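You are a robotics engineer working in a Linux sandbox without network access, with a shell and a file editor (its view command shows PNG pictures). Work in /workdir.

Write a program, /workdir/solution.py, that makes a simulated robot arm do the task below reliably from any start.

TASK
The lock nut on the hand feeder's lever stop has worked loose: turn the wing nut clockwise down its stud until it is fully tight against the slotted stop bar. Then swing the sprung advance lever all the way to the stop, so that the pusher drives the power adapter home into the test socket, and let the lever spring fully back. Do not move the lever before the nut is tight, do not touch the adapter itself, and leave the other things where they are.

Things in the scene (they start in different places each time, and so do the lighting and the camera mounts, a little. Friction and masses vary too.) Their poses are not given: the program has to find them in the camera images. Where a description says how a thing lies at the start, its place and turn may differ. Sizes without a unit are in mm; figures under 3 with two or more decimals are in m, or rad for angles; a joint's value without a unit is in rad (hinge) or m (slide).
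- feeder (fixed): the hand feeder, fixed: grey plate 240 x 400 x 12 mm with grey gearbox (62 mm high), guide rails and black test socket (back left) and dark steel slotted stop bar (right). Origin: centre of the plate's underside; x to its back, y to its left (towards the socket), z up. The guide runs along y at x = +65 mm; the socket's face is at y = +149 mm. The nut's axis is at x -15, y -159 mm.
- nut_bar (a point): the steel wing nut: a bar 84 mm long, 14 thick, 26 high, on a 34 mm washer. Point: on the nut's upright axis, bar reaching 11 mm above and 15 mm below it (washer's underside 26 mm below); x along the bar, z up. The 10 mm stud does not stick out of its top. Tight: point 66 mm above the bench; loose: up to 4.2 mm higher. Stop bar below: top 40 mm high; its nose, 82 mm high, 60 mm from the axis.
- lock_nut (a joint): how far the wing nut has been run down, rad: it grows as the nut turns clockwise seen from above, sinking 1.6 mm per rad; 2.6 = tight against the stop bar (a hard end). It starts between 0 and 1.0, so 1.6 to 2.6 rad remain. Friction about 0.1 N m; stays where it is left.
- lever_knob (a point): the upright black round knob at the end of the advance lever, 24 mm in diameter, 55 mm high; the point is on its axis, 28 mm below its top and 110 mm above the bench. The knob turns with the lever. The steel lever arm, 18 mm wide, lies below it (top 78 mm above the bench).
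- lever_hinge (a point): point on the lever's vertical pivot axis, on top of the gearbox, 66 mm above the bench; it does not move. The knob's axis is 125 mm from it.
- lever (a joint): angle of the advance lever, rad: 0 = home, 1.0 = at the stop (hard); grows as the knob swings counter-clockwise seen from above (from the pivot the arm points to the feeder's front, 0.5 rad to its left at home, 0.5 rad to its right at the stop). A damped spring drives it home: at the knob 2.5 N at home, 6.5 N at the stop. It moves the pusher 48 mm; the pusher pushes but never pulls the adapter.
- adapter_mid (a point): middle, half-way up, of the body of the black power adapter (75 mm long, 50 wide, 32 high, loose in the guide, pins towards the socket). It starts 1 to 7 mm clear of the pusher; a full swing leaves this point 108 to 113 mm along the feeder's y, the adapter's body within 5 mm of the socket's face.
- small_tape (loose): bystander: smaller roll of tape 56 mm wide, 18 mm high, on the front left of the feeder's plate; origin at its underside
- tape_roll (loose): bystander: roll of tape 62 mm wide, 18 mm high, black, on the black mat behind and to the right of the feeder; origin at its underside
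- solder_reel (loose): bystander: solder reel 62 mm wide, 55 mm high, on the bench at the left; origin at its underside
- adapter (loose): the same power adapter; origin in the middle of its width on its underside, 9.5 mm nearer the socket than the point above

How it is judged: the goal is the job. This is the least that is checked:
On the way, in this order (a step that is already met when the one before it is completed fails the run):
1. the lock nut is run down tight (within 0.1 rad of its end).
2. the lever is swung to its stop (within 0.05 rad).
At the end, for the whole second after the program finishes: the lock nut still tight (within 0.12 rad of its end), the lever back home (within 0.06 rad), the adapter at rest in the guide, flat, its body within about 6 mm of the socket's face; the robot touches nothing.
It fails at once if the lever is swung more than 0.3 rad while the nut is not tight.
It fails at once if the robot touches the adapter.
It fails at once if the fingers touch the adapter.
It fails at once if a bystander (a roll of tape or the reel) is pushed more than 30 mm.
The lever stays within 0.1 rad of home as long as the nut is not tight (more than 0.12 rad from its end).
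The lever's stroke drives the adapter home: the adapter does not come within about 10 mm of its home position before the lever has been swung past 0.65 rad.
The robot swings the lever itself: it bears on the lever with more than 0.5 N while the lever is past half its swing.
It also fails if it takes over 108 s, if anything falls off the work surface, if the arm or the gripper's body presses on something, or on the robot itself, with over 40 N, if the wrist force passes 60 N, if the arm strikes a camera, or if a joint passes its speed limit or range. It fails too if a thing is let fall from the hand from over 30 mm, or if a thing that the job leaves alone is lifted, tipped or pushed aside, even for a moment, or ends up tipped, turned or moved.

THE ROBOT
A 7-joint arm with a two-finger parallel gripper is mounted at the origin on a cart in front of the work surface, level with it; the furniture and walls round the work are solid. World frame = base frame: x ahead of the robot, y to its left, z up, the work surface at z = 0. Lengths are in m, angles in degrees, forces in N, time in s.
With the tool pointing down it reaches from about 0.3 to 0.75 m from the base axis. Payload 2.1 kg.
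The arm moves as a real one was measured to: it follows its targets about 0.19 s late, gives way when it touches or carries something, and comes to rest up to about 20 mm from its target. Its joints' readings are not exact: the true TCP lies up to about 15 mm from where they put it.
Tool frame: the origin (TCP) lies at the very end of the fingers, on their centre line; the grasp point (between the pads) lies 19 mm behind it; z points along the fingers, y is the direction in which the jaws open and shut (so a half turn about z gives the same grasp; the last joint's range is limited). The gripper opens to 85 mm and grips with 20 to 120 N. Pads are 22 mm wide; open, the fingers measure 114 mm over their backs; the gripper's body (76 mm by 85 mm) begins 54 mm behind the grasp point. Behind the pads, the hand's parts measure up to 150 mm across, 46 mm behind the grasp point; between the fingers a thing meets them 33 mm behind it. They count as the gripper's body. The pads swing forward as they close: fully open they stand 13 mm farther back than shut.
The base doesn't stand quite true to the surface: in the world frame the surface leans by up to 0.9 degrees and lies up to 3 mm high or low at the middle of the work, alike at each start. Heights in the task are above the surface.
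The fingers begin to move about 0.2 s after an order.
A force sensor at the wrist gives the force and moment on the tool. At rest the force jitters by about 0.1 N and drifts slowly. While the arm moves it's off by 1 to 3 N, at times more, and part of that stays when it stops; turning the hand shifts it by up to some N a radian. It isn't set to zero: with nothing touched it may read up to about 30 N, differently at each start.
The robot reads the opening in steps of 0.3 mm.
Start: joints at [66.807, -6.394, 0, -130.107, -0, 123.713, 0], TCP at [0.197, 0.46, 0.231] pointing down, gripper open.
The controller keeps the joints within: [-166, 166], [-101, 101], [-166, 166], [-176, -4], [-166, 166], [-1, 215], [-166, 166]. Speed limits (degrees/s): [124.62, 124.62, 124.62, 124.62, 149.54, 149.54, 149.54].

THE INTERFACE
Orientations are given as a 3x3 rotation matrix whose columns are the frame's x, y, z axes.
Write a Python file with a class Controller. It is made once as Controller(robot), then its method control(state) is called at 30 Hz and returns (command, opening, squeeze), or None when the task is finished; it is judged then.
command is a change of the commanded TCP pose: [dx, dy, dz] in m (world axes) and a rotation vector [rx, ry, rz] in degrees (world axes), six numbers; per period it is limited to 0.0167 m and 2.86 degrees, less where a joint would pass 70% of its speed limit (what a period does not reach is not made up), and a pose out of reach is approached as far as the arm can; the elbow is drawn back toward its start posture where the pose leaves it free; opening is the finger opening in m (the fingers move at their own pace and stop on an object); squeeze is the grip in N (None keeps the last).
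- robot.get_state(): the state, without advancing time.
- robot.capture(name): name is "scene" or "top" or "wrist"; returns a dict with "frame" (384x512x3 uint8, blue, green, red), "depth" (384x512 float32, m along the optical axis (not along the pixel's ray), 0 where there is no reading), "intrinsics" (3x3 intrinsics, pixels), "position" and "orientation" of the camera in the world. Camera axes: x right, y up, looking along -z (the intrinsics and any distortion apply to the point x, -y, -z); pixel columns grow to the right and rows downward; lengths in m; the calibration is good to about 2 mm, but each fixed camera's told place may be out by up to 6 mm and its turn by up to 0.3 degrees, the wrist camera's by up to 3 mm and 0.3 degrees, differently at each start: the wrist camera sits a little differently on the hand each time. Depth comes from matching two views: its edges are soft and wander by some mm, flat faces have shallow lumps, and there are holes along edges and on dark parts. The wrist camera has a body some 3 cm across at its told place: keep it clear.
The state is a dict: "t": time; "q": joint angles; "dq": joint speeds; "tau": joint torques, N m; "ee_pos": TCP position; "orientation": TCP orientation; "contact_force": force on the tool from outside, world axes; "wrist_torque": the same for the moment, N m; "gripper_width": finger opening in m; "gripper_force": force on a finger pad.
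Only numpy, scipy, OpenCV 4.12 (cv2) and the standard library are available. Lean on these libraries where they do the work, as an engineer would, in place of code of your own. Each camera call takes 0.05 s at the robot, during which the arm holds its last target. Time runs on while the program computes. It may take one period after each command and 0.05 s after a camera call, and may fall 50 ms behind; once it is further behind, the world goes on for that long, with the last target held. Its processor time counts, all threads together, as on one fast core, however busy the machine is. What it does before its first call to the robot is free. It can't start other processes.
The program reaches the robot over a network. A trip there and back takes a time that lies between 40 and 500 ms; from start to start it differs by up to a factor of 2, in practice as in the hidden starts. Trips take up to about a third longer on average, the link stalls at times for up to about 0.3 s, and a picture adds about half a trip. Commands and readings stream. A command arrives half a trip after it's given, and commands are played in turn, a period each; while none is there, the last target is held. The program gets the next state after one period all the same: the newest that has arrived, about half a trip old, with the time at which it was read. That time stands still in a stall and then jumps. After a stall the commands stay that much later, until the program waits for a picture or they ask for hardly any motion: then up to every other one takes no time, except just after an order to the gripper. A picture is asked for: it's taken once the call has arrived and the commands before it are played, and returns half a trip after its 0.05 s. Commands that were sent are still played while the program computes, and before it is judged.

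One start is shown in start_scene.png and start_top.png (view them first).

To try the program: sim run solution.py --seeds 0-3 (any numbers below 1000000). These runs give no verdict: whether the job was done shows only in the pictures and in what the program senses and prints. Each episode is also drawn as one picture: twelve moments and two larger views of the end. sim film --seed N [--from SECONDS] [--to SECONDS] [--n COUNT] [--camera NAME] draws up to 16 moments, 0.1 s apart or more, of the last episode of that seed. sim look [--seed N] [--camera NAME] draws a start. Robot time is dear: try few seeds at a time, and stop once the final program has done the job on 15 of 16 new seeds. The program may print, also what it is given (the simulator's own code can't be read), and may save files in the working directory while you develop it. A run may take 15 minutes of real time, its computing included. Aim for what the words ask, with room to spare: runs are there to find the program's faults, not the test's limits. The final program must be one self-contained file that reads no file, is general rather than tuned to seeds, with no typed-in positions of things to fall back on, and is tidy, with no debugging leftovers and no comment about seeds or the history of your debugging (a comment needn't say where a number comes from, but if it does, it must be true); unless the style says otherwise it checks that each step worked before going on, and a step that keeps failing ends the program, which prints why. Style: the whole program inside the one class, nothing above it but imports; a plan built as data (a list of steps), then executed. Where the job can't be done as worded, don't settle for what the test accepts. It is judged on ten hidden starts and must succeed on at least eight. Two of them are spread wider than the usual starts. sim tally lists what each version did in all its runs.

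View /workdir/start_scene.png

View /workdir/start_top.png

```bash
cd /workdir; ls -la; sim --help; sim run --help; sim look --help; sim film --help; nproc; python3 -c "import cv2,scipy,numpy,sys;print(sys.version,cv2.__version__,scipy.__version__,numpy.__version__)"; python3 -c "import matplotlib"
```

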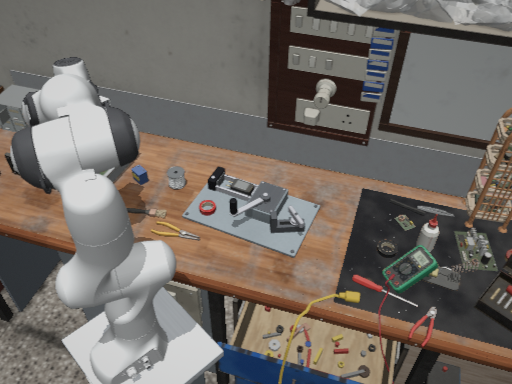

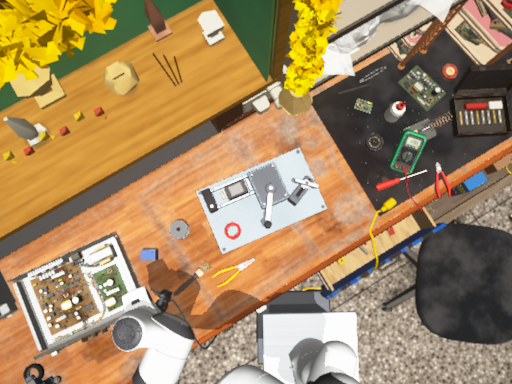

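```text
total 600
drwxr-xr-x  3 agent agent   4096 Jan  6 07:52 .
drwxr-xr-x 23 root  root    4096 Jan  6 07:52 ..
drwxr-xr-x  2 agent agent   4096 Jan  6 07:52 pics
-rw-r--r--  1 agent agent 271596 Jan  1  1970 start_scene.png
-rw-r--r--  1 agent agent 326675 Jan  1  1970 start_top.png
usage: sim [-h] {run,look,film,tally} ...

positional arguments:
  {run,look,film,tally}

options:
  -h, --help            show this help message and exit
usage: sim run [-h] [--seeds SEEDS] [--film] program

positional arguments:
  program

options:
  -h, --help     show this help message and exit
  --seeds SEEDS
  --film
usage: sim look [-h] [--seed SEED] [--camera CAMERA]

options:
  -h, --help       show this help message and exit
  --seed SEED
  --camera CAMERA
usage: sim film [-h] [--seed SEED] [--from START] [--to STOP] [--n N]
                [--camera CAMERA]

options:
  -h, --help       show this help message and exit
  --seed SEED
  --from START
  --to STOP
  --n N
  --camera CAMERA
4
3.13.15 (main, Aug  5 2026, 12:25:43) [GCC 15.3.0] 4.12.0 1.16.1 2.3.5
Traceback (most recent call last):
  File "<string>", line 1, in <module>
    import matplotlib
ModuleNotFoundError: No module named 'matplotlib'
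```

```bash
cd /workdir; mkdir -p data; cat > probe.py <<'E'
import numpy as np, pickle, time
class Controller:
    def __init__(s, robot):
        s.r=robot
    def control(s, st):
        d={n:s.r.capture(n) for n in ("scene","top","wrist")}
        d['st']=st
        print(st)
        for n in ("scene","top","wrist"): print(n,{k:v for k,v in d[n].items() if k not in('frame','depth')})
        print(s.r.get_state()['t'])
        pickle.dump(d,open('/workdir/data/p%d.pkl'%int(time.time()*10),'wb'))
        return None
E
sim run probe.py --seeds 0-3; ls data pics
```

```text
seed 0: ran (1.91 s)
  peaks (forces smoothed over 0.04 s; joint_speed as a share of its limit): {'wrist_N': 0.04, 'joint_speed': 0.0}
  printed:
    {'t': 0.0, 'q': array([ 6.68067485e+01, -6.07363962e+00,  3.11626985e-04, -1.30059505e+02,
           -2.96292065e-05,  1.23714027e+02,  2.81438152e-04]), 'dq': array([-0.04857439, -0.03257571, -0.03279011, -0.00358501,  0.01338687,
            0.09869279,  0.01413765]), 'tau': array([-3.84543115e-01, -2.69037207e+01, -4.46282086e-01,  2.27987768e+01,
            5.71748645e-01,  2.55781102e+00,  1.18578046e-02]), 'ee_pos': array([0.19683202, 0.45939941, 0.22889634]), 'orientation': array([[ 3.93828498e-01,  9.19182042e-01, -1.86758033e-03],
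           [ 9.19171695e-01, -3.93832926e-01, -4.36142775e-03],
           [-4.74446069e-03,  1.02756735e-06, -9.99988745e-01]]), 'contact_force': array([  5.92137661,  11.35131855, -19.01157182]), 'wrist_torque': array([ 0.2861003 , -0.36067799, -0.12792017]), 'gripper_force': 0.0, 'gripper_width': 0.08526399999999999}
    scene {'intrinsics': array([[495.15192866,   0.        , 255.03909437],
           [  0.        , 495.15192866, 190.40394014],
           [  0.        ,   0.        ,   1.        ]]), 'position': array([-0.19781307, -0.68977686,  1.20282988]), 'orientation': array([[ 0.72617583,  0.4979076 , -0.47408511],
           [-0.68666784,  0.49116637, -0.53595044],
           [-0.03399913,  0.71473325,  0.69857028]])}
    top {'intrinsics': array([[450.38513984,   0.        , 257.87305537],
           [  0.        , 450.38513984, 191.08152788],
           [  0.        ,   0.        ,   1.        ]]), 'position': array([0.3786366 , 0.19461409, 1.55194619]), 'orientation': array([[ 0.00266063,  0.99036625, -0.13844713],
           [-0.9999903 ,  0.003121  ,  0.00310821],
           [ 0.00351036,  0.13843752,  0.99036495]])}
    wrist {'intrinsics': array([[278.42149521,   0.        , 253.00277427],
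           [  0.        , 278.42149521, 190.82352877],
           [  0.        ,   0.        ,   1.        ]]), 'position': array([0.15651643, 0.39332076, 0.37313413]), 'orientation': array([[-0.91914734, -0.37561948, -0.1186515 ],
           [ 0.39391236, -0.87730338, -0.27417482],
           [-0.00110796, -0.29874535,  0.95433222]])}
    0.5583
seed 1: ran (2.17 s, 0.05 s of it while the program computed)
  peaks (forces smoothed over 0.04 s; joint_speed as a share of its limit): {'wrist_N': 0.04, 'joint_speed': 0.0}
  printed:
    {'t': 0.0, 'q': array([ 6.68069270e+01, -6.07347598e+00,  6.26187394e-05, -1.30059683e+02,
            2.08098666e-05,  1.23714499e+02, -7.14852061e-05]), 'dq': array([-0.04010629, -0.01106976,  0.07769274,  0.04651187,  0.02065595,
            0.05473673,  0.03072821]), 'tau': array([-3.77226585e-01, -2.68492788e+01, -4.20109864e-01,  2.28635839e+01,
            6.20244828e-01,  2.57872054e+00,  1.10053904e-02]), 'ee_pos': array([0.19683265, 0.45939989, 0.22889423]), 'orientation': array([[ 3.93824396e-01,  9.19183799e-01, -1.86778148e-03],
           [ 9.19173464e-01, -3.93828825e-01, -4.35885576e-03],
           [-4.74217578e-03, -1.91439236e-07, -9.99988756e-01]]), 'contact_force': array([  1.68223059, -10.84262429,  -4.90295969]), 'wrist_torque': array([-0.12101751,  0.03398669, -0.13127592]), 'gripper_force': 0.0, 'gripper_width': 0.08526399999999999}
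    scene {'intrinsics': array([[495.15192866,   0.        , 255.03909437],
           [  0.        , 495.15192866, 190.40394014],
           [  0.        ,   0.        ,   1.        ]]), 'position': array([-0.18160639, -0.67138801,  1.2052434 ]), 'orientation': array([[ 0.73472105,  0.47722034, -0.48212626],
           [-0.67826162,  0.50411449, -0.53463048],
           [-0.01208971,  0.719812  ,  0.69406377]])}
    top {'intrinsics': array([[450.38513984,   0.        , 257.87305537],
           [  0.        , 450.38513984, 191.08152788],
           [  0.        ,   0.        ,   1.        ]]), 'position': array([0.37835021, 0.18391643, 1.54748289]), 'orientation': array([[-0.01910473,  0.99299041, -0.11664067],
           [-0.99980555, -0.01840389,  0.00708268],
           [ 0.00488639,  0.1167533 ,  0.99314893]])}
    wrist {'intrinsics': array([[278.42149521,   0.        , 253.00277427],
           [  0.        , 278.42149521, 190.82352877],
           [  0.        ,   0.        ,   1.        ]]), 'position': array([0.15651308, 0.39332263, 0.37313382]), 'orientation': array([[-0.91914733, -0.37561945, -0.11865165],
           [ 0.39391238, -0.87730329, -0.27417507],
           [-0.001108  , -0.29874564,  0.95433213]])}
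    0.7917
seed 2: ran (1.91 s)
  peaks (forces smoothed over 0.04 s; joint_speed as a share of its limit): {'wrist_N': 0.04, 'joint_speed': 0.0}
  printed:
    {'t': 0.0, 'q': array([ 6.68071673e+01, -6.07346987e+00,  1.77456906e-04, -1.30059522e+02,
           -1.73451686e-04,  1.23714643e+02,  4.75097893e-05]), 'dq': array([ 0.04543314,  0.01203515,  0.04987267, -0.04580236,  0.01350729,
            0.02518897,  0.01282768]), 'tau': array([ -0.38552527, -26.89925028,  -0.50147764,  22.79818301,
             0.58666359,   2.56150592,  -0.04702975]), 'ee_pos': array([0.19683115, 0.45940259, 0.22889566]), 'orientation': array([[ 3.93818898e-01,  9.19186165e-01, -1.86291747e-03],
           [ 9.19175846e-01, -3.93823304e-01, -4.35527735e-03],
           [-4.73697100e-03,  2.84178369e-06, -9.99988780e-01]]), 'contact_force': array([ -0.44299036,  -4.11438231, -16.32082733]), 'wrist_torque': array([ 0.14674415,  0.22459182, -0.06176719]), 'gripper_force': 0.0, 'gripper_width': 0.08526399999999999}
    scene {'intrinsics': array([[495.15192866,   0.        , 255.03909437],
           [  0.        , 495.15192866, 190.40394014],
           [  0.        ,   0.        ,   1.        ]]), 'position': array([-0.20235731, -0.69006322,  1.21148696]), 'orientation': array([[ 0.73931785,  0.4744224 , -0.4778415 ],
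           [-0.67332018,  0.51348705, -0.53195017],
           [-0.00700366,  0.71502058,  0.69906832]])}
    top {'intrinsics': array([[450.38513984,   0.        , 257.87305537],
           [  0.        , 450.38513984, 191.08152788],
           [  0.        ,   0.        ,   1.        ]]), 'position': array([0.36502762, 0.1764376 , 1.57655301]), 'orientation': array([[-0.02923886,  0.99040472, -0.13506876],
           [-0.99955937, -0.02966179, -0.00111945],
           [-0.00511509,  0.13497652,  0.99083559]])}
    wrist {'intrinsics': array([[278.42149521,   0.        , 253.00277427],
           [  0.        , 278.42149521, 190.82352877],
           [  0.        ,   0.        ,   1.        ]]), 'position': array([0.15650724, 0.39332271, 0.37313356]), 'orientation': array([[-0.91914748, -0.37561909, -0.11865165],
           [ 0.39391203, -0.87730345, -0.27417505],
           [-0.00110812, -0.29874562,  0.95433214]])}
    0.5583
seed 3: ran (2.08 s)
  peaks (forces smoothed over 0.04 s; joint_speed as a share of its limit): {'wrist_N': 0.04, 'joint_speed': 0.0}
  printed:
    {'t': 0.0, 'q': array([ 6.68069942e+01, -6.07350200e+00, -8.80925328e-07, -1.30059542e+02,
            2.61123474e-04,  1.23714405e+02,  1.03812680e-04]), 'dq': array([ 0.01520553,  0.02346415,  0.00374103, -0.03231936, -0.01454839,
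           -0.02445419,  0.00527592]), 'tau': array([-3.30252516e-01, -2.68760017e+01, -4.73054104e-01,  2.27484638e+01,
            5.85248203e-01,  2.59310538e+00,  2.23676545e-02]), 'ee_pos': array([0.19683215, 0.4594008 , 0.22889542]), 'orientation': array([[ 3.93829285e-01,  9.19181699e-01, -1.87059599e-03],
           [ 9.19171376e-01, -3.93833728e-01, -4.35626904e-03],
           [-4.74090656e-03, -3.77196685e-06, -9.99988762e-01]]), 'contact_force': array([5.36429466e+00, 3.00058245e-03, 5.48947763e-01]), 'wrist_torque': array([ 0.0015885 , -0.07506674, -0.03958208]), 'gripper_force': 0.0, 'gripper_width': 0.08526399999999999}
    scene {'intrinsics': array([[495.15192866,   0.        , 255.03909437],
           [  0.        , 495.15192866, 190.40394014],
           [  0.        ,   0.        ,   1.        ]]), 'position': array([-0.19274571, -0.67838047,  1.2155984 ]), 'orientation': array([[ 0.75857767,  0.44768569, -0.47343155],
           [-0.65149269,  0.53319865, -0.53968183],
           [ 0.01082523,  0.71782778,  0.69613655]])}
    top {'intrinsics': array([[450.38513984,   0.        , 257.87305537],
           [  0.        , 450.38513984, 191.08152788],
           [  0.        ,   0.        ,   1.        ]]), 'position': array([0.3802053 , 0.17600328, 1.57125765]), 'orientation': array([[-1.24403604e-02,  9.92318603e-01, -1.23081388e-01],
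           [-9.99920636e-01, -1.25906744e-02, -4.43506049e-04],
           [-1.98977699e-03,  1.23066102e-01,  9.92396481e-01]])}
    wrist {'intrinsics': array([[278.42149521,   0.        , 253.00277427],
           [  0.        , 278.42149521, 190.82352877],
           [  0.        ,   0.        ,   1.        ]]), 'position': array([0.1565141 , 0.39332216, 0.37313385]), 'orientation': array([[-0.91914741, -0.37561925, -0.11865162],
           [ 0.39391218, -0.87730346, -0.27417482],
           [-0.00110814, -0.2987454 ,  0.95433221]])}
    0.7167
4 run
data:
p17992220471.pkl
p17992220491.pkl
p17992220496.pkl
p17992220502.pkl

pics:
```

```bash
cd /workdir; cat > vis.py <<'E'
import numpy as np,cv2,pickle,glob
def cloud(c):
    K=c['intrinsics'];d=c['depth'];v,u=np.mgrid[:384,:512]
    p=np.stack([(u-K[0,2])/K[0,0]*d,-(v-K[1,2])/K[1,1]*d,-d],-1)
    return p@c['orientation'].T+c['position']
def hcol(c,lo=-.01,hi=.15):
    z=cloud(c)[...,2]
    im=cv2.applyColorMap(np.clip((z-lo)/(hi-lo)*255,0,255).astype(np.uint8),cv2.COLORMAP_TURBO)
    im[c['depth']==0]=0
    return im
E
cat > v1.py <<'E'
from vis import *
rows=[]
for f in sorted(glob.glob('data/p*.pkl')):
    d=pickle.load(open(f,'rb'))
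    c=d['top'];z=lambda a:cv2.resize(a[125:275,170:350],None,fx=2.5,fy=2.5,interpolation=cv2.INTER_CUBIC)
    s=d['scene'];z2=lambda a:cv2.resize(a[130:280,160:340],None,fx=2.5,fy=2.5,interpolation=cv2.INTER_CUBIC)
    rows.append(np.hstack([z(c['frame']),z(hcol(c)),z2(s['frame']),z2(hcol(s))]))
cv2.imwrite('a.png',np.vstack(rows))
cv2.imwrite('b.png',np.hstack([d['wrist']['frame'],hcol(d['wrist']),hcol(d['top'])]))
E
python3 v1.py
```

View /workdir/a.png

View /workdir/b.png

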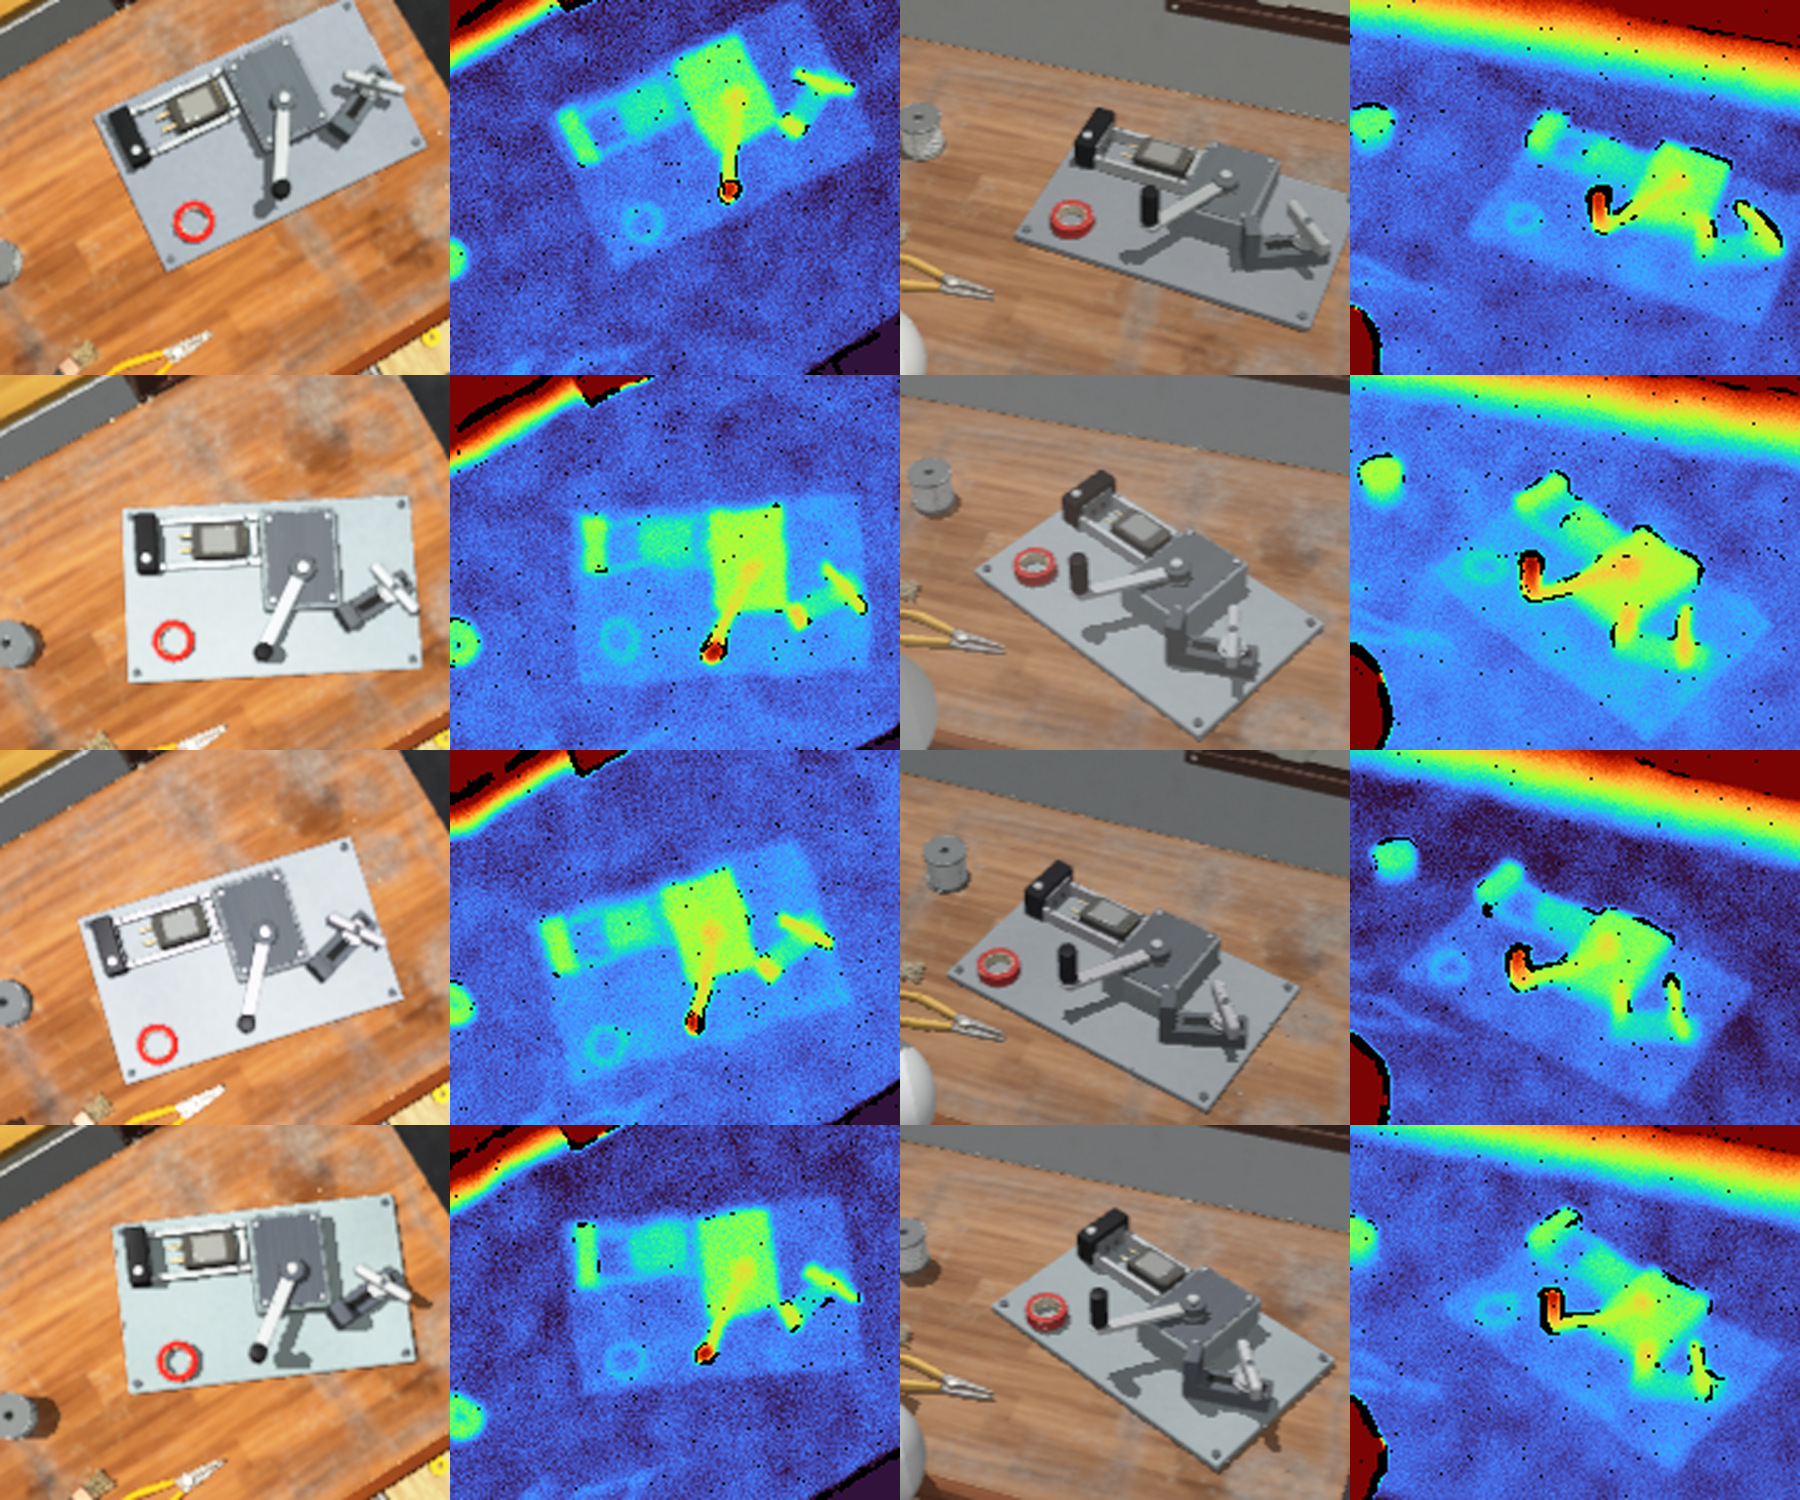

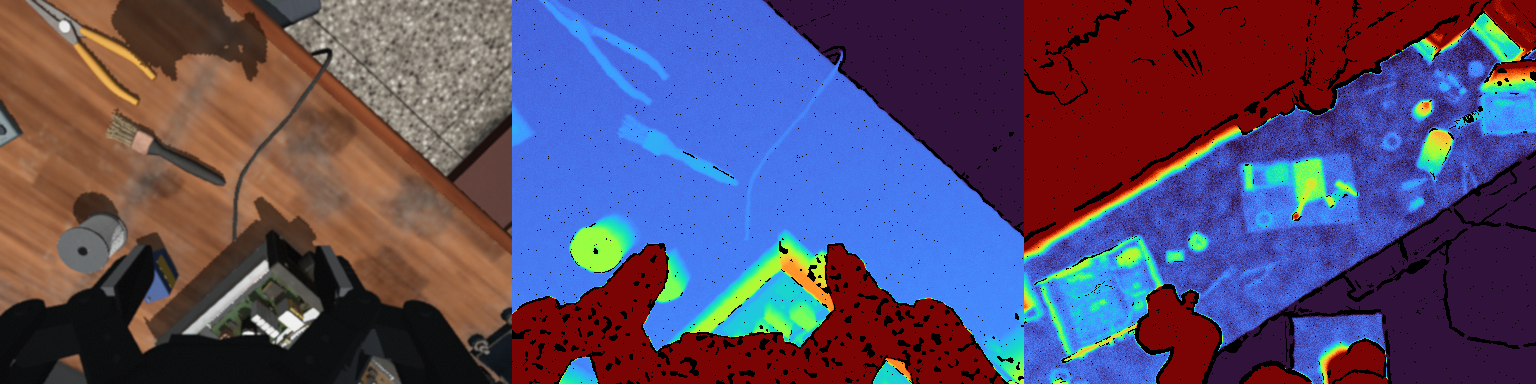

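```bash
cd /workdir; cat > coarse.py <<'E'
from vis import *
import time
from scipy import ndimage
CELL=.004
def model(x,y):
    h=np.zeros_like(x)
    for x0,x1,y0,y1,z in [(-120,120,-200,200,12),(-30,100,-87,13,62),(25,105,149,183,58),(40,90,30,105,44)]:
        h=np.where((x>x0/1e3)&(x<x1/1e3)&(y>y0/1e3)&(y<y1/1e3),z/1e3,h)
    h=np.where(np.hypot(x+.015,y+.159)<.02,.07,h)
    h=np.where(np.hypot(x+.085,y-.023)<.012,.13,h)
    return h
def locate(c):
    P=cloud(c)[c['depth']>0]
    x0,y0,nx,ny=0.05,-.7,240,350
    i=((P[:,0]-x0)/CELL).astype(int);j=((P[:,1]-y0)/CELL).astype(int)
    ok=(P[:,0]>x0)&(P[:,1]>y0)&(i<nx)&(j<ny)
    H=np.full((nx,ny),-9.,np.float32);np.maximum.at(H,(i[ok],j[ok]),P[ok,2])
    idx=ndimage.distance_transform_edt(H<-8,return_distances=False,return_indices=True)
    H=np.clip(H[tuple(idx)],0,.1)
    g=np.arange(-60,61)*CELL;X,Y=np.meshgrid(g,g,indexing='ij')
    best=[]
    for a in np.radians(np.arange(-180,180,4)):
        x=np.cos(a)*X+np.sin(a)*Y;y=-np.sin(a)*X+np.cos(a)*Y
        T=np.clip(model(x,y),0,.1).astype(np.float32);M=((abs(x)<.125)&(abs(y)<.205)).astype(np.float32)
        r=cv2.matchTemplate(H,T,cv2.TM_SQDIFF,mask=M)/M.sum()
        k=np.unravel_index(r.argmin(),r.shape)
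        best.append((np.sqrt(r[k]),x0+(k[0]+60.5)*CELL,y0+(k[1]+60.5)*CELL,a))
    best.sort()
    return best
if __name__=='__main__':
  for f in sorted(glob.glob('data/p*.pkl')):
    d=pickle.load(open(f,'rb'));t=time.process_time();b=locate(d['top']);print(np.round(b[0],3),np.round([x for x in b if abs(x[3]-b[0][3])>.5][0],3),time.process_time()-t)
E
python3 coarse.py
```

```text
[ 0.02   0.668 -0.318 -0.14 ] [ 0.021  0.66  -0.398  1.187] 1.80858275
[ 0.018  0.672 -0.322 -0.14 ] [ 0.02   0.444 -0.042  0.977] 1.4296170470000003
[ 0.018  0.668 -0.326 -0.14 ] [ 0.02   0.476 -0.042  1.396] 1.4617809130000001
[ 0.02   0.676 -0.322 -0.07 ] [ 0.021  0.664 -0.402  1.187] 1.4891387199999997
```

```bash
cd /workdir; cat > v2.py <<'E'
from vis import *
from scipy.interpolate import griddata
ims=[]
for f in sorted(glob.glob('data/p*.pkl')):
    d=pickle.load(open(f,'rb'));c=d['top']
    P=cloud(c)[c['depth']>0];P=P[(abs(P[:,0]-.5)<.4)&(abs(P[:,1])<.5)]
    X,Y=np.mgrid[.8:.2:-.001,.4:-.4:-.001]
    z=griddata(P[:,:2],P[:,2],(X,Y),'nearest')
    im=cv2.applyColorMap(np.clip((z+.01)/.16*255,0,255).astype(np.uint8),cv2.COLORMAP_TURBO)
    im[::100]=255;im[:,::100]=255
    ims.append(im);print(np.median(z[abs(z)<.02]))
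cv2.imwrite('a.png',np.vstack([np.hstack(ims[:2]),np.hstack(ims[2:])]))
E
python3 v2.py
```

View /workdir/a.png

```text
0.003413167797364558
0.009449534608914512
0.009838707908485844
0.004006149708026596
```

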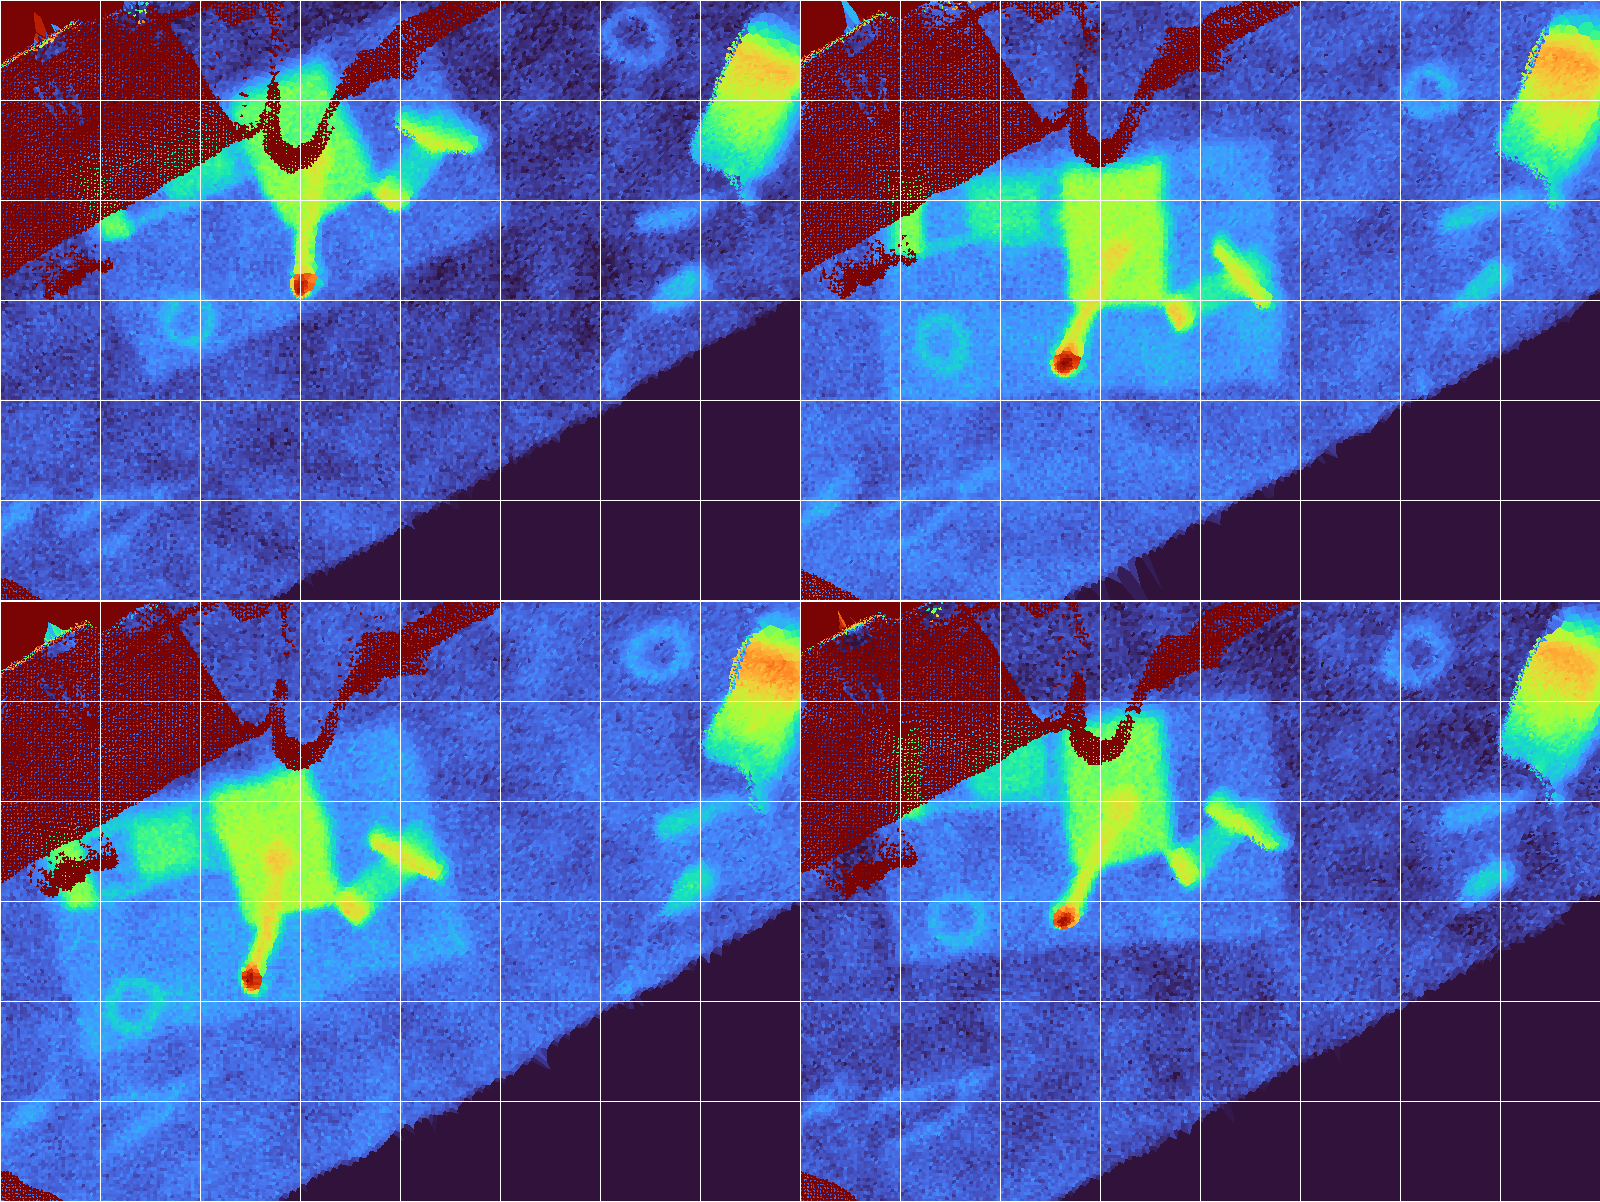

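```bash
cd /workdir; cat > v3.py <<'E'
from vis import *
f=sorted(glob.glob('data/p*.pkl'))[0]
d=pickle.load(open(f,'rb'))
P=np.vstack([cloud(d[n])[d[n]['depth']>0] for n in('top','scene')])
print('lowest point above 0.17 per 5cm cell; rows x, cols y from .4 to -.4')
for x in np.arange(.95,.3,-.05):
    print('%.2f'%x,' '.join(('%4.2f'%Q[:,2].min() if len(Q:=P[(abs(P[:,0]-x)<.025)&(abs(P[:,1]-y)<.025)&(P[:,2]>.17)])>2 else '  . ') for y in np.arange(.5,-.45,-.05)))
E
python3 v3.py; sed -i 's/P=cloud(c)\[c\[.depth.\]>0\]/P=cloud(c)[c["depth"]>0];P=P[P[:,2]<.2]/' coarse.py; python3 coarse.py; sim look --seed 0 --camera scene
```

```text
lowest point above 0.17 per 5cm cell; rows x, cols y from .4 to -.4
0.95   .    .    .    .    .    .    .    .    .    .  0.17 0.17 0.58   .    .  0.43 0.38   .    . 
0.90   .    .    .    .    .    .    .    .  0.32 0.17 0.17 0.56 0.18 0.62 0.56 0.50 0.65   .    . 
0.85   .    .    .    .    .    .    .  0.17 0.17 0.18 0.38 0.34 0.37 0.62 0.59 0.64   .    .    . 
0.80   .    .    .  0.21 0.39 0.17 0.17 0.18 0.19   .  0.64 0.49 0.60 0.63   .    .    .    .    . 
0.75   .  0.17 0.17 0.17 0.17 0.17 0.20 0.36 0.34 0.59 0.57 0.62   .    .    .    .    .    .    . 
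0.70 0.17 0.17 0.17 0.63 0.63 0.46 0.61 0.60 0.64 0.62 0.67   .    .    .    .    .    .    .    . 
0.65 0.17 0.33 0.35 0.81 0.81 0.69 0.73 0.65 0.69 0.69   .    .    .    .    .    .    .    .    . 
0.60 0.44 0.82 0.56 0.59 0.76 0.76 0.81   .    .    .    .    .    .    .    .    .    .    .    . 
0.55 0.82 0.82 0.76 0.76 0.79   .    .    .    .    .    .    .    .    .    .    .    .    .    . 
0.50 0.77 0.79 0.77 1.23 1.25   .    .    .    .    .    .    .    .    .    .    .    .    .    . 
0.45 0.77   .    .    .    .    .    .    .    .    .    .    .    .    .    .    .    .    .    . 
0.40   .    .    .    .    .    .    .    .    .    .    .    .    .    .    .    .    .    .    . 
0.35   .    .    .    .    .    .    .    .    .    .    .    .    .    .    .    .    .    .    . 
[0.015 0.604 0.114 0.419] [ 0.019  0.692  0.074 -2.723] 1.649749732
[ 0.018  0.676 -0.322 -0.209] [ 0.02   0.444 -0.042  0.977] 1.5684720430000003
[ 0.018  0.672 -0.322 -0.209] [0.02  0.512 0.15  0.349] 1.6877378170000004
[0.015 0.572 0.122 0.07 ] [ 0.019  0.644  0.05  -3.072] 2.011513237000001
picture: /workdir/pics/look_1.png
```

```bash
cd /workdir; cat > probe2.py <<'E'
import numpy as np, pickle, time, cv2
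from scipy import ndimage
from scipy.spatial.transform import Rotation as Rot
def cloud(c):
    K=c['intrinsics'];d=c['depth'];v,u=np.mgrid[:384,:512]
    p=np.stack([(u-K[0,2])/K[0,0]*d,-(v-K[1,2])/K[1,1]*d,-d],-1)
    return p@c['orientation'].T+c['position']
CELL=.005
def model(x,y):
    h=np.zeros_like(x)
    for x0,x1,y0,y1,z in [(-120,120,-200,200,12),(-30,105,-87,13,62),(25,105,155,183,58),(40,90,35,110,44),(-60,-30,-115,-90,70)]:
        h=np.where((x>x0/1e3)&(x<x1/1e3)&(y>y0/1e3)&(y<y1/1e3),z/1e3,h)
    h=np.where(np.hypot(x+.015,y+.159)<.02,.07,h)
    for s in np.linspace(0,1,30): h=np.where(np.hypot(x-.025+.11*s,y+.037-.06*s)<.009,.078,h)
    h=np.where(np.hypot(x+.085,y-.023)<.012,.13,h)
    return h
def locate(c):
    P=cloud(c)[c['depth']>0];P=P[P[:,2]<.2]
    best=[]
    X,Y=np.meshgrid(np.arange(-26,27)*CELL,np.arange(-42,43)*CELL,indexing='ij');T=np.clip(model(X,Y),0,.1).astype(np.float32)
    n=240;o=np.array([.55,0])
    ij=np.round((P[:,:2]-o)/CELL+n/2).astype(int);ok=((ij>=0)&(ij<n)).all(1)
    H=np.full((n,n),-9.,np.float32);np.maximum.at(H,tuple(ij[ok].T),P[ok,2])
    H=np.clip(H[tuple(ndimage.distance_transform_edt(H<-8,return_distances=False,return_indices=True))],-.01,.1)
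    for a in np.arange(-180,180,3):
        M=cv2.getRotationMatrix2D((n/2,n/2),-a,1)
        r=cv2.matchTemplate(cv2.warpAffine(H,M,(n,n)),T,cv2.TM_CCOEFF_NORMED)
        _,s,_,(j,i)=cv2.minMaxLoc(r)
        j,i=cv2.invertAffineTransform(M)@[j+42,i+26,1]
        best.append((s,*(o+(np.array([i,j])-n/2)*CELL),np.radians(a)))
    best.sort(reverse=True);return best
def down(yaw): return np.array([[np.cos(yaw),np.sin(yaw),0],[np.sin(yaw),-np.cos(yaw),0],[0,0,-1]])
class Controller:
    def __init__(s, robot):
        s.r=robot;s.g=s.run();s.log=[];s.caps=[];s.open=.085
    def control(s, st):
        s.st=st
        c=next(s.g,None)
        if c is None:
            pickle.dump((s.log,s.caps,s.b),open('/workdir/data/w%d.pkl'%int(time.time()*10),'wb'));return None
        s.log.append((st,s.p.copy(),s.R.copy()))
        return c,s.open,40
    def step(s,p,R):
        c=np.r_[p-s.p,Rot.from_matrix(R@s.R.T).as_rotvec(degrees=True)];s.p=p;s.R=R;return c
    def move(s,p,yaw,T):
        p0,R0=s.p,s.R;rv=Rot.from_matrix(down(yaw)@R0.T).as_rotvec();n=int(T*30)
        for k in range(1,n+1):
            u=k/n;u=u*u*(3-2*u)
            yield s.step(p0+u*(p-p0),Rot.from_rotvec(u*rv).as_matrix()@R0)
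    def wait(s,T):
        for k in range(int(T*30)): yield np.zeros(6)
    def cap(s):
        c=s.r.capture('wrist');c['st']=s.r.get_state();s.caps.append(c)
        print(round(s.st['t'],2),'err',np.round((s.st['ee_pos']-s.p)*1e3,1),np.round(Rot.from_matrix(s.st['orientation']@s.R.T).as_rotvec(degrees=True),2),np.round(s.st['q']),np.round(s.st['contact_force'],1),np.round(s.st['wrist_torque'],2))
    def run(s):
        s.p=s.st['ee_pos'].copy();s.R=s.st['orientation'].copy()
        s.b=b=locate(s.r.capture('top'))[0];print(b)
        _,x,y,a=b
        W=lambda u,v,z:np.array([x+np.cos(a)*u-np.sin(a)*v,y+np.sin(a)*u+np.cos(a)*v,z])
        yield from s.move(W(-.06,.08,.21),a,3);yield from s.wait(1.2);s.cap()
        yield from s.move(W(-.06,-.08,.2),a,1.5);yield from s.wait(1.2);s.cap()
        yield from s.move(W(-.015,-.159,.16),a+.9,1.5);yield from s.wait(1.2);s.cap()
        yield from s.move(W(-.015,-.159,.13),a+.9,1);yield from s.wait(1.2);s.cap()
        for k in range(3):
            yield from s.move(s.p+W(-.015,-.159,.13)-s.st['ee_pos'],a+.9,.3);yield from s.wait(1.);s.cap()
        yield from s.move(s.p,a-.4,2);yield from s.wait(1.2);s.cap()
        s.open=.03
        yield from s.move(s.p,a-1.7,2);yield from s.wait(1.2);s.cap()
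if __name__=='__main__':
  import glob
  for f in sorted(glob.glob('data/p*.pkl')):
    d=pickle.load(open(f,'rb'));t=time.process_time();b=locate(d['top']);print(np.round(b[0],3),np.round([x for x in b if abs(x[3]-b[0][3])>.5][0],3),time.process_time()-t)
E
python3 probe2.py
```

```text
[0.855 0.602 0.116 0.419] [ 6.57e-01  4.50e-02  1.00e-03 -2.67e+00] 0.3598611410000001
[0.872 0.524 0.119 0.052] [ 0.634  0.593  0.047 -3.089] 0.2741688779999998
[0.869 0.51  0.15  0.262] [ 0.642  0.676 -0.324 -0.262] 0.2721747670000001
[0.856 0.573 0.118 0.105] [ 0.629  0.638  0.05  -3.089] 0.27002883099999986
```

```bash
cd /workdir; sim run probe2.py --seeds 0-1; cat > v4.py <<'E'
from vis import *
import sys
log,caps,b=pickle.load(open(sorted(glob.glob('data/w*.pkl'))[int(sys.argv[1])],'rb'))
cv2.imwrite('a.png',np.vstack([np.hstack([caps[i]['frame'],hcol(caps[i]),caps[j]['frame'],hcol(caps[j])]) for i,j in((0,1),(2,6),(7,8))]))
E
python3 v4.py 0
```

View /workdir/a.png

```text
seed 0: ran (25.76 s, 0.2 s of it while the program computed)
  peaks (forces smoothed over 0.04 s; joint_speed as a share of its limit): {'wrist_N': 0.57, 'joint_speed': 0.41}
  printed:
    (0.8630841374397278, np.float64(0.5234854147745407), np.float64(0.12378197271946291), np.float64(0.05235987755982989))
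    4.48 err [-5.8 -4.4 -0.3] [-0.67  0.4   1.18] [  33.   -5.   -9. -132.   -2.  126.   21.] [  8.    9.6 -19.4] [ 0.18 -0.21 -0.06]
    7.39 err [ 2.4  0.5 -2. ] [-0.49  1.26 -0.85] [  15.   -8.  -10. -137.   -2.  128.    5.] [  8.1   9.5 -19. ] [ 0.16 -0.25 -0.07]
    10.3 err [-8.  -0.3 -0.8] [-0.34  1.03 -0.64] [   4.    2.   -8. -132.   -0.  133.  -58.] [  6.4  10.8 -18.8] [ 0.18 -0.38 -0.13]
    12.76 err [-2.8 -0.9  0.5] [-0.42  1.23 -0.58] [  -0.    6.   -4. -132.   -0.  136.  -58.] [  6.7  11.4 -19. ] [ 0.21 -0.4  -0.13]
    14.27 err [-5.1 -0.6  1. ] [-0.31  1.14 -0.47] [  -1.    6.   -3. -132.   -0.  136.  -58.] [  6.   11.2 -18.8] [ 0.2  -0.38 -0.14]
    15.78 err [-7.  -0.2  0.3] [-0.25  1.11 -0.5 ] [  -2.    6.   -2. -132.   -0.  136.  -58.] [  6.3  11.2 -19.1] [ 0.19 -0.38 -0.14]
    17.28 err [-8.3 -0.  -0. ] [-0.21  1.04 -0.52] [  -2.    6.   -2. -132.   -0.  137.  -58.] [  6.5  11.5 -19. ] [ 0.19 -0.37 -0.13]
    20.71 err [-7.1 -1.6  0.4] [-0.28  0.77  1.18] [  -2.    6.   -2. -132.   -0.  137.   15.] [  8.3   8.6 -19.2] [ 0.16 -0.15 -0.02]
    24.12 err [-7.1 -1.2 -0.4] [-0.36  0.86  1.1 ] [  -1.    6.   -3. -132.   -0.  137.   90.] [  5.6   6.  -18.9] [ 0.36 -0.05  0.07]
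seed 1: ran (26.35 s, 0.12 s of it while the program computed)
  peaks (forces smoothed over 0.04 s; joint_speed as a share of its limit): {'wrist_N': 0.63, 'joint_speed': 0.37}
  printed:
    (0.85400390625, np.float64(0.6022142038146042), np.float64(0.11629134499182228), np.float64(0.4188790204786391))
    4.53 err [-4.9 -2.9 -1.2] [-0.78 -0.02 -0.42] [  30.    1.  -12. -125.   -1.  126.   -5.] [  0.4 -10.8  -5. ] [-0.06  0.13 -0.18]
    7.51 err [-3.8 -0.6 -2. ] [-0.38 -0.14 -0.53] [  10.    8.   -9. -117.    1.  126.  -22.] [  0.1 -11.3  -4.6] [-0.09  0.13 -0.19]
    10.49 err [-1.9  2.  -3.3] [ 0.37 -0.4  -1.04] [  -2.   23.   -1. -102.    1.  126.  -78.] [  1.8 -10.7  -5.1] [-0.2   0.03 -0.11]
    12.97 err [-6.1  2.4 -1.4] [ 0.53  1.29 -1.07] [  -2.   26.   -1. -102.    1.  126.  -78.] [  2.2 -10.7  -4.8] [-0.2  -0.03 -0.12]
    14.57 err [-7.4  2.6 -1.4] [ 0.53  0.9  -1.06] [  -2.   26.   -1. -101.    1.  126.  -78.] [  1.6 -10.5  -5. ] [-0.21 -0.02 -0.12]
    16.14 err [-7.1  2.6 -1.4] [ 0.55  0.81 -1.08] [  -3.   27.   -1. -101.    1.  126.  -78.] [  1.7 -10.6  -5.3] [-0.2  -0.02 -0.12]
    17.73 err [-6.7  2.7 -1.5] [ 0.56  0.81 -1.08] [  -3.   27.   -1. -101.    1.  126.  -78.] [  1.6 -10.5  -5. ] [-0.2  -0.01 -0.11]
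    21.22 err [-6.5  0.7 -0.9] [0.22 0.71 0.96] [   2.   27.   -6. -101.    4.  126.   -8.] [ -0.1 -11.2  -4.9] [-0.07  0.12 -0.17]
    24.7 err [-6.4  0.6 -1.7] [0.01 0.75 0.89] [   4.   27.   -8. -101.    4.  126.   67.] [-1.1 -8.4 -4.8] [ 0.11  0.03 -0.03]
seed 0 drawn, picture: /workdir/pics/film_6_0.png
seed 1 drawn, picture: /workdir/pics/film_6_1.png
2 run
```

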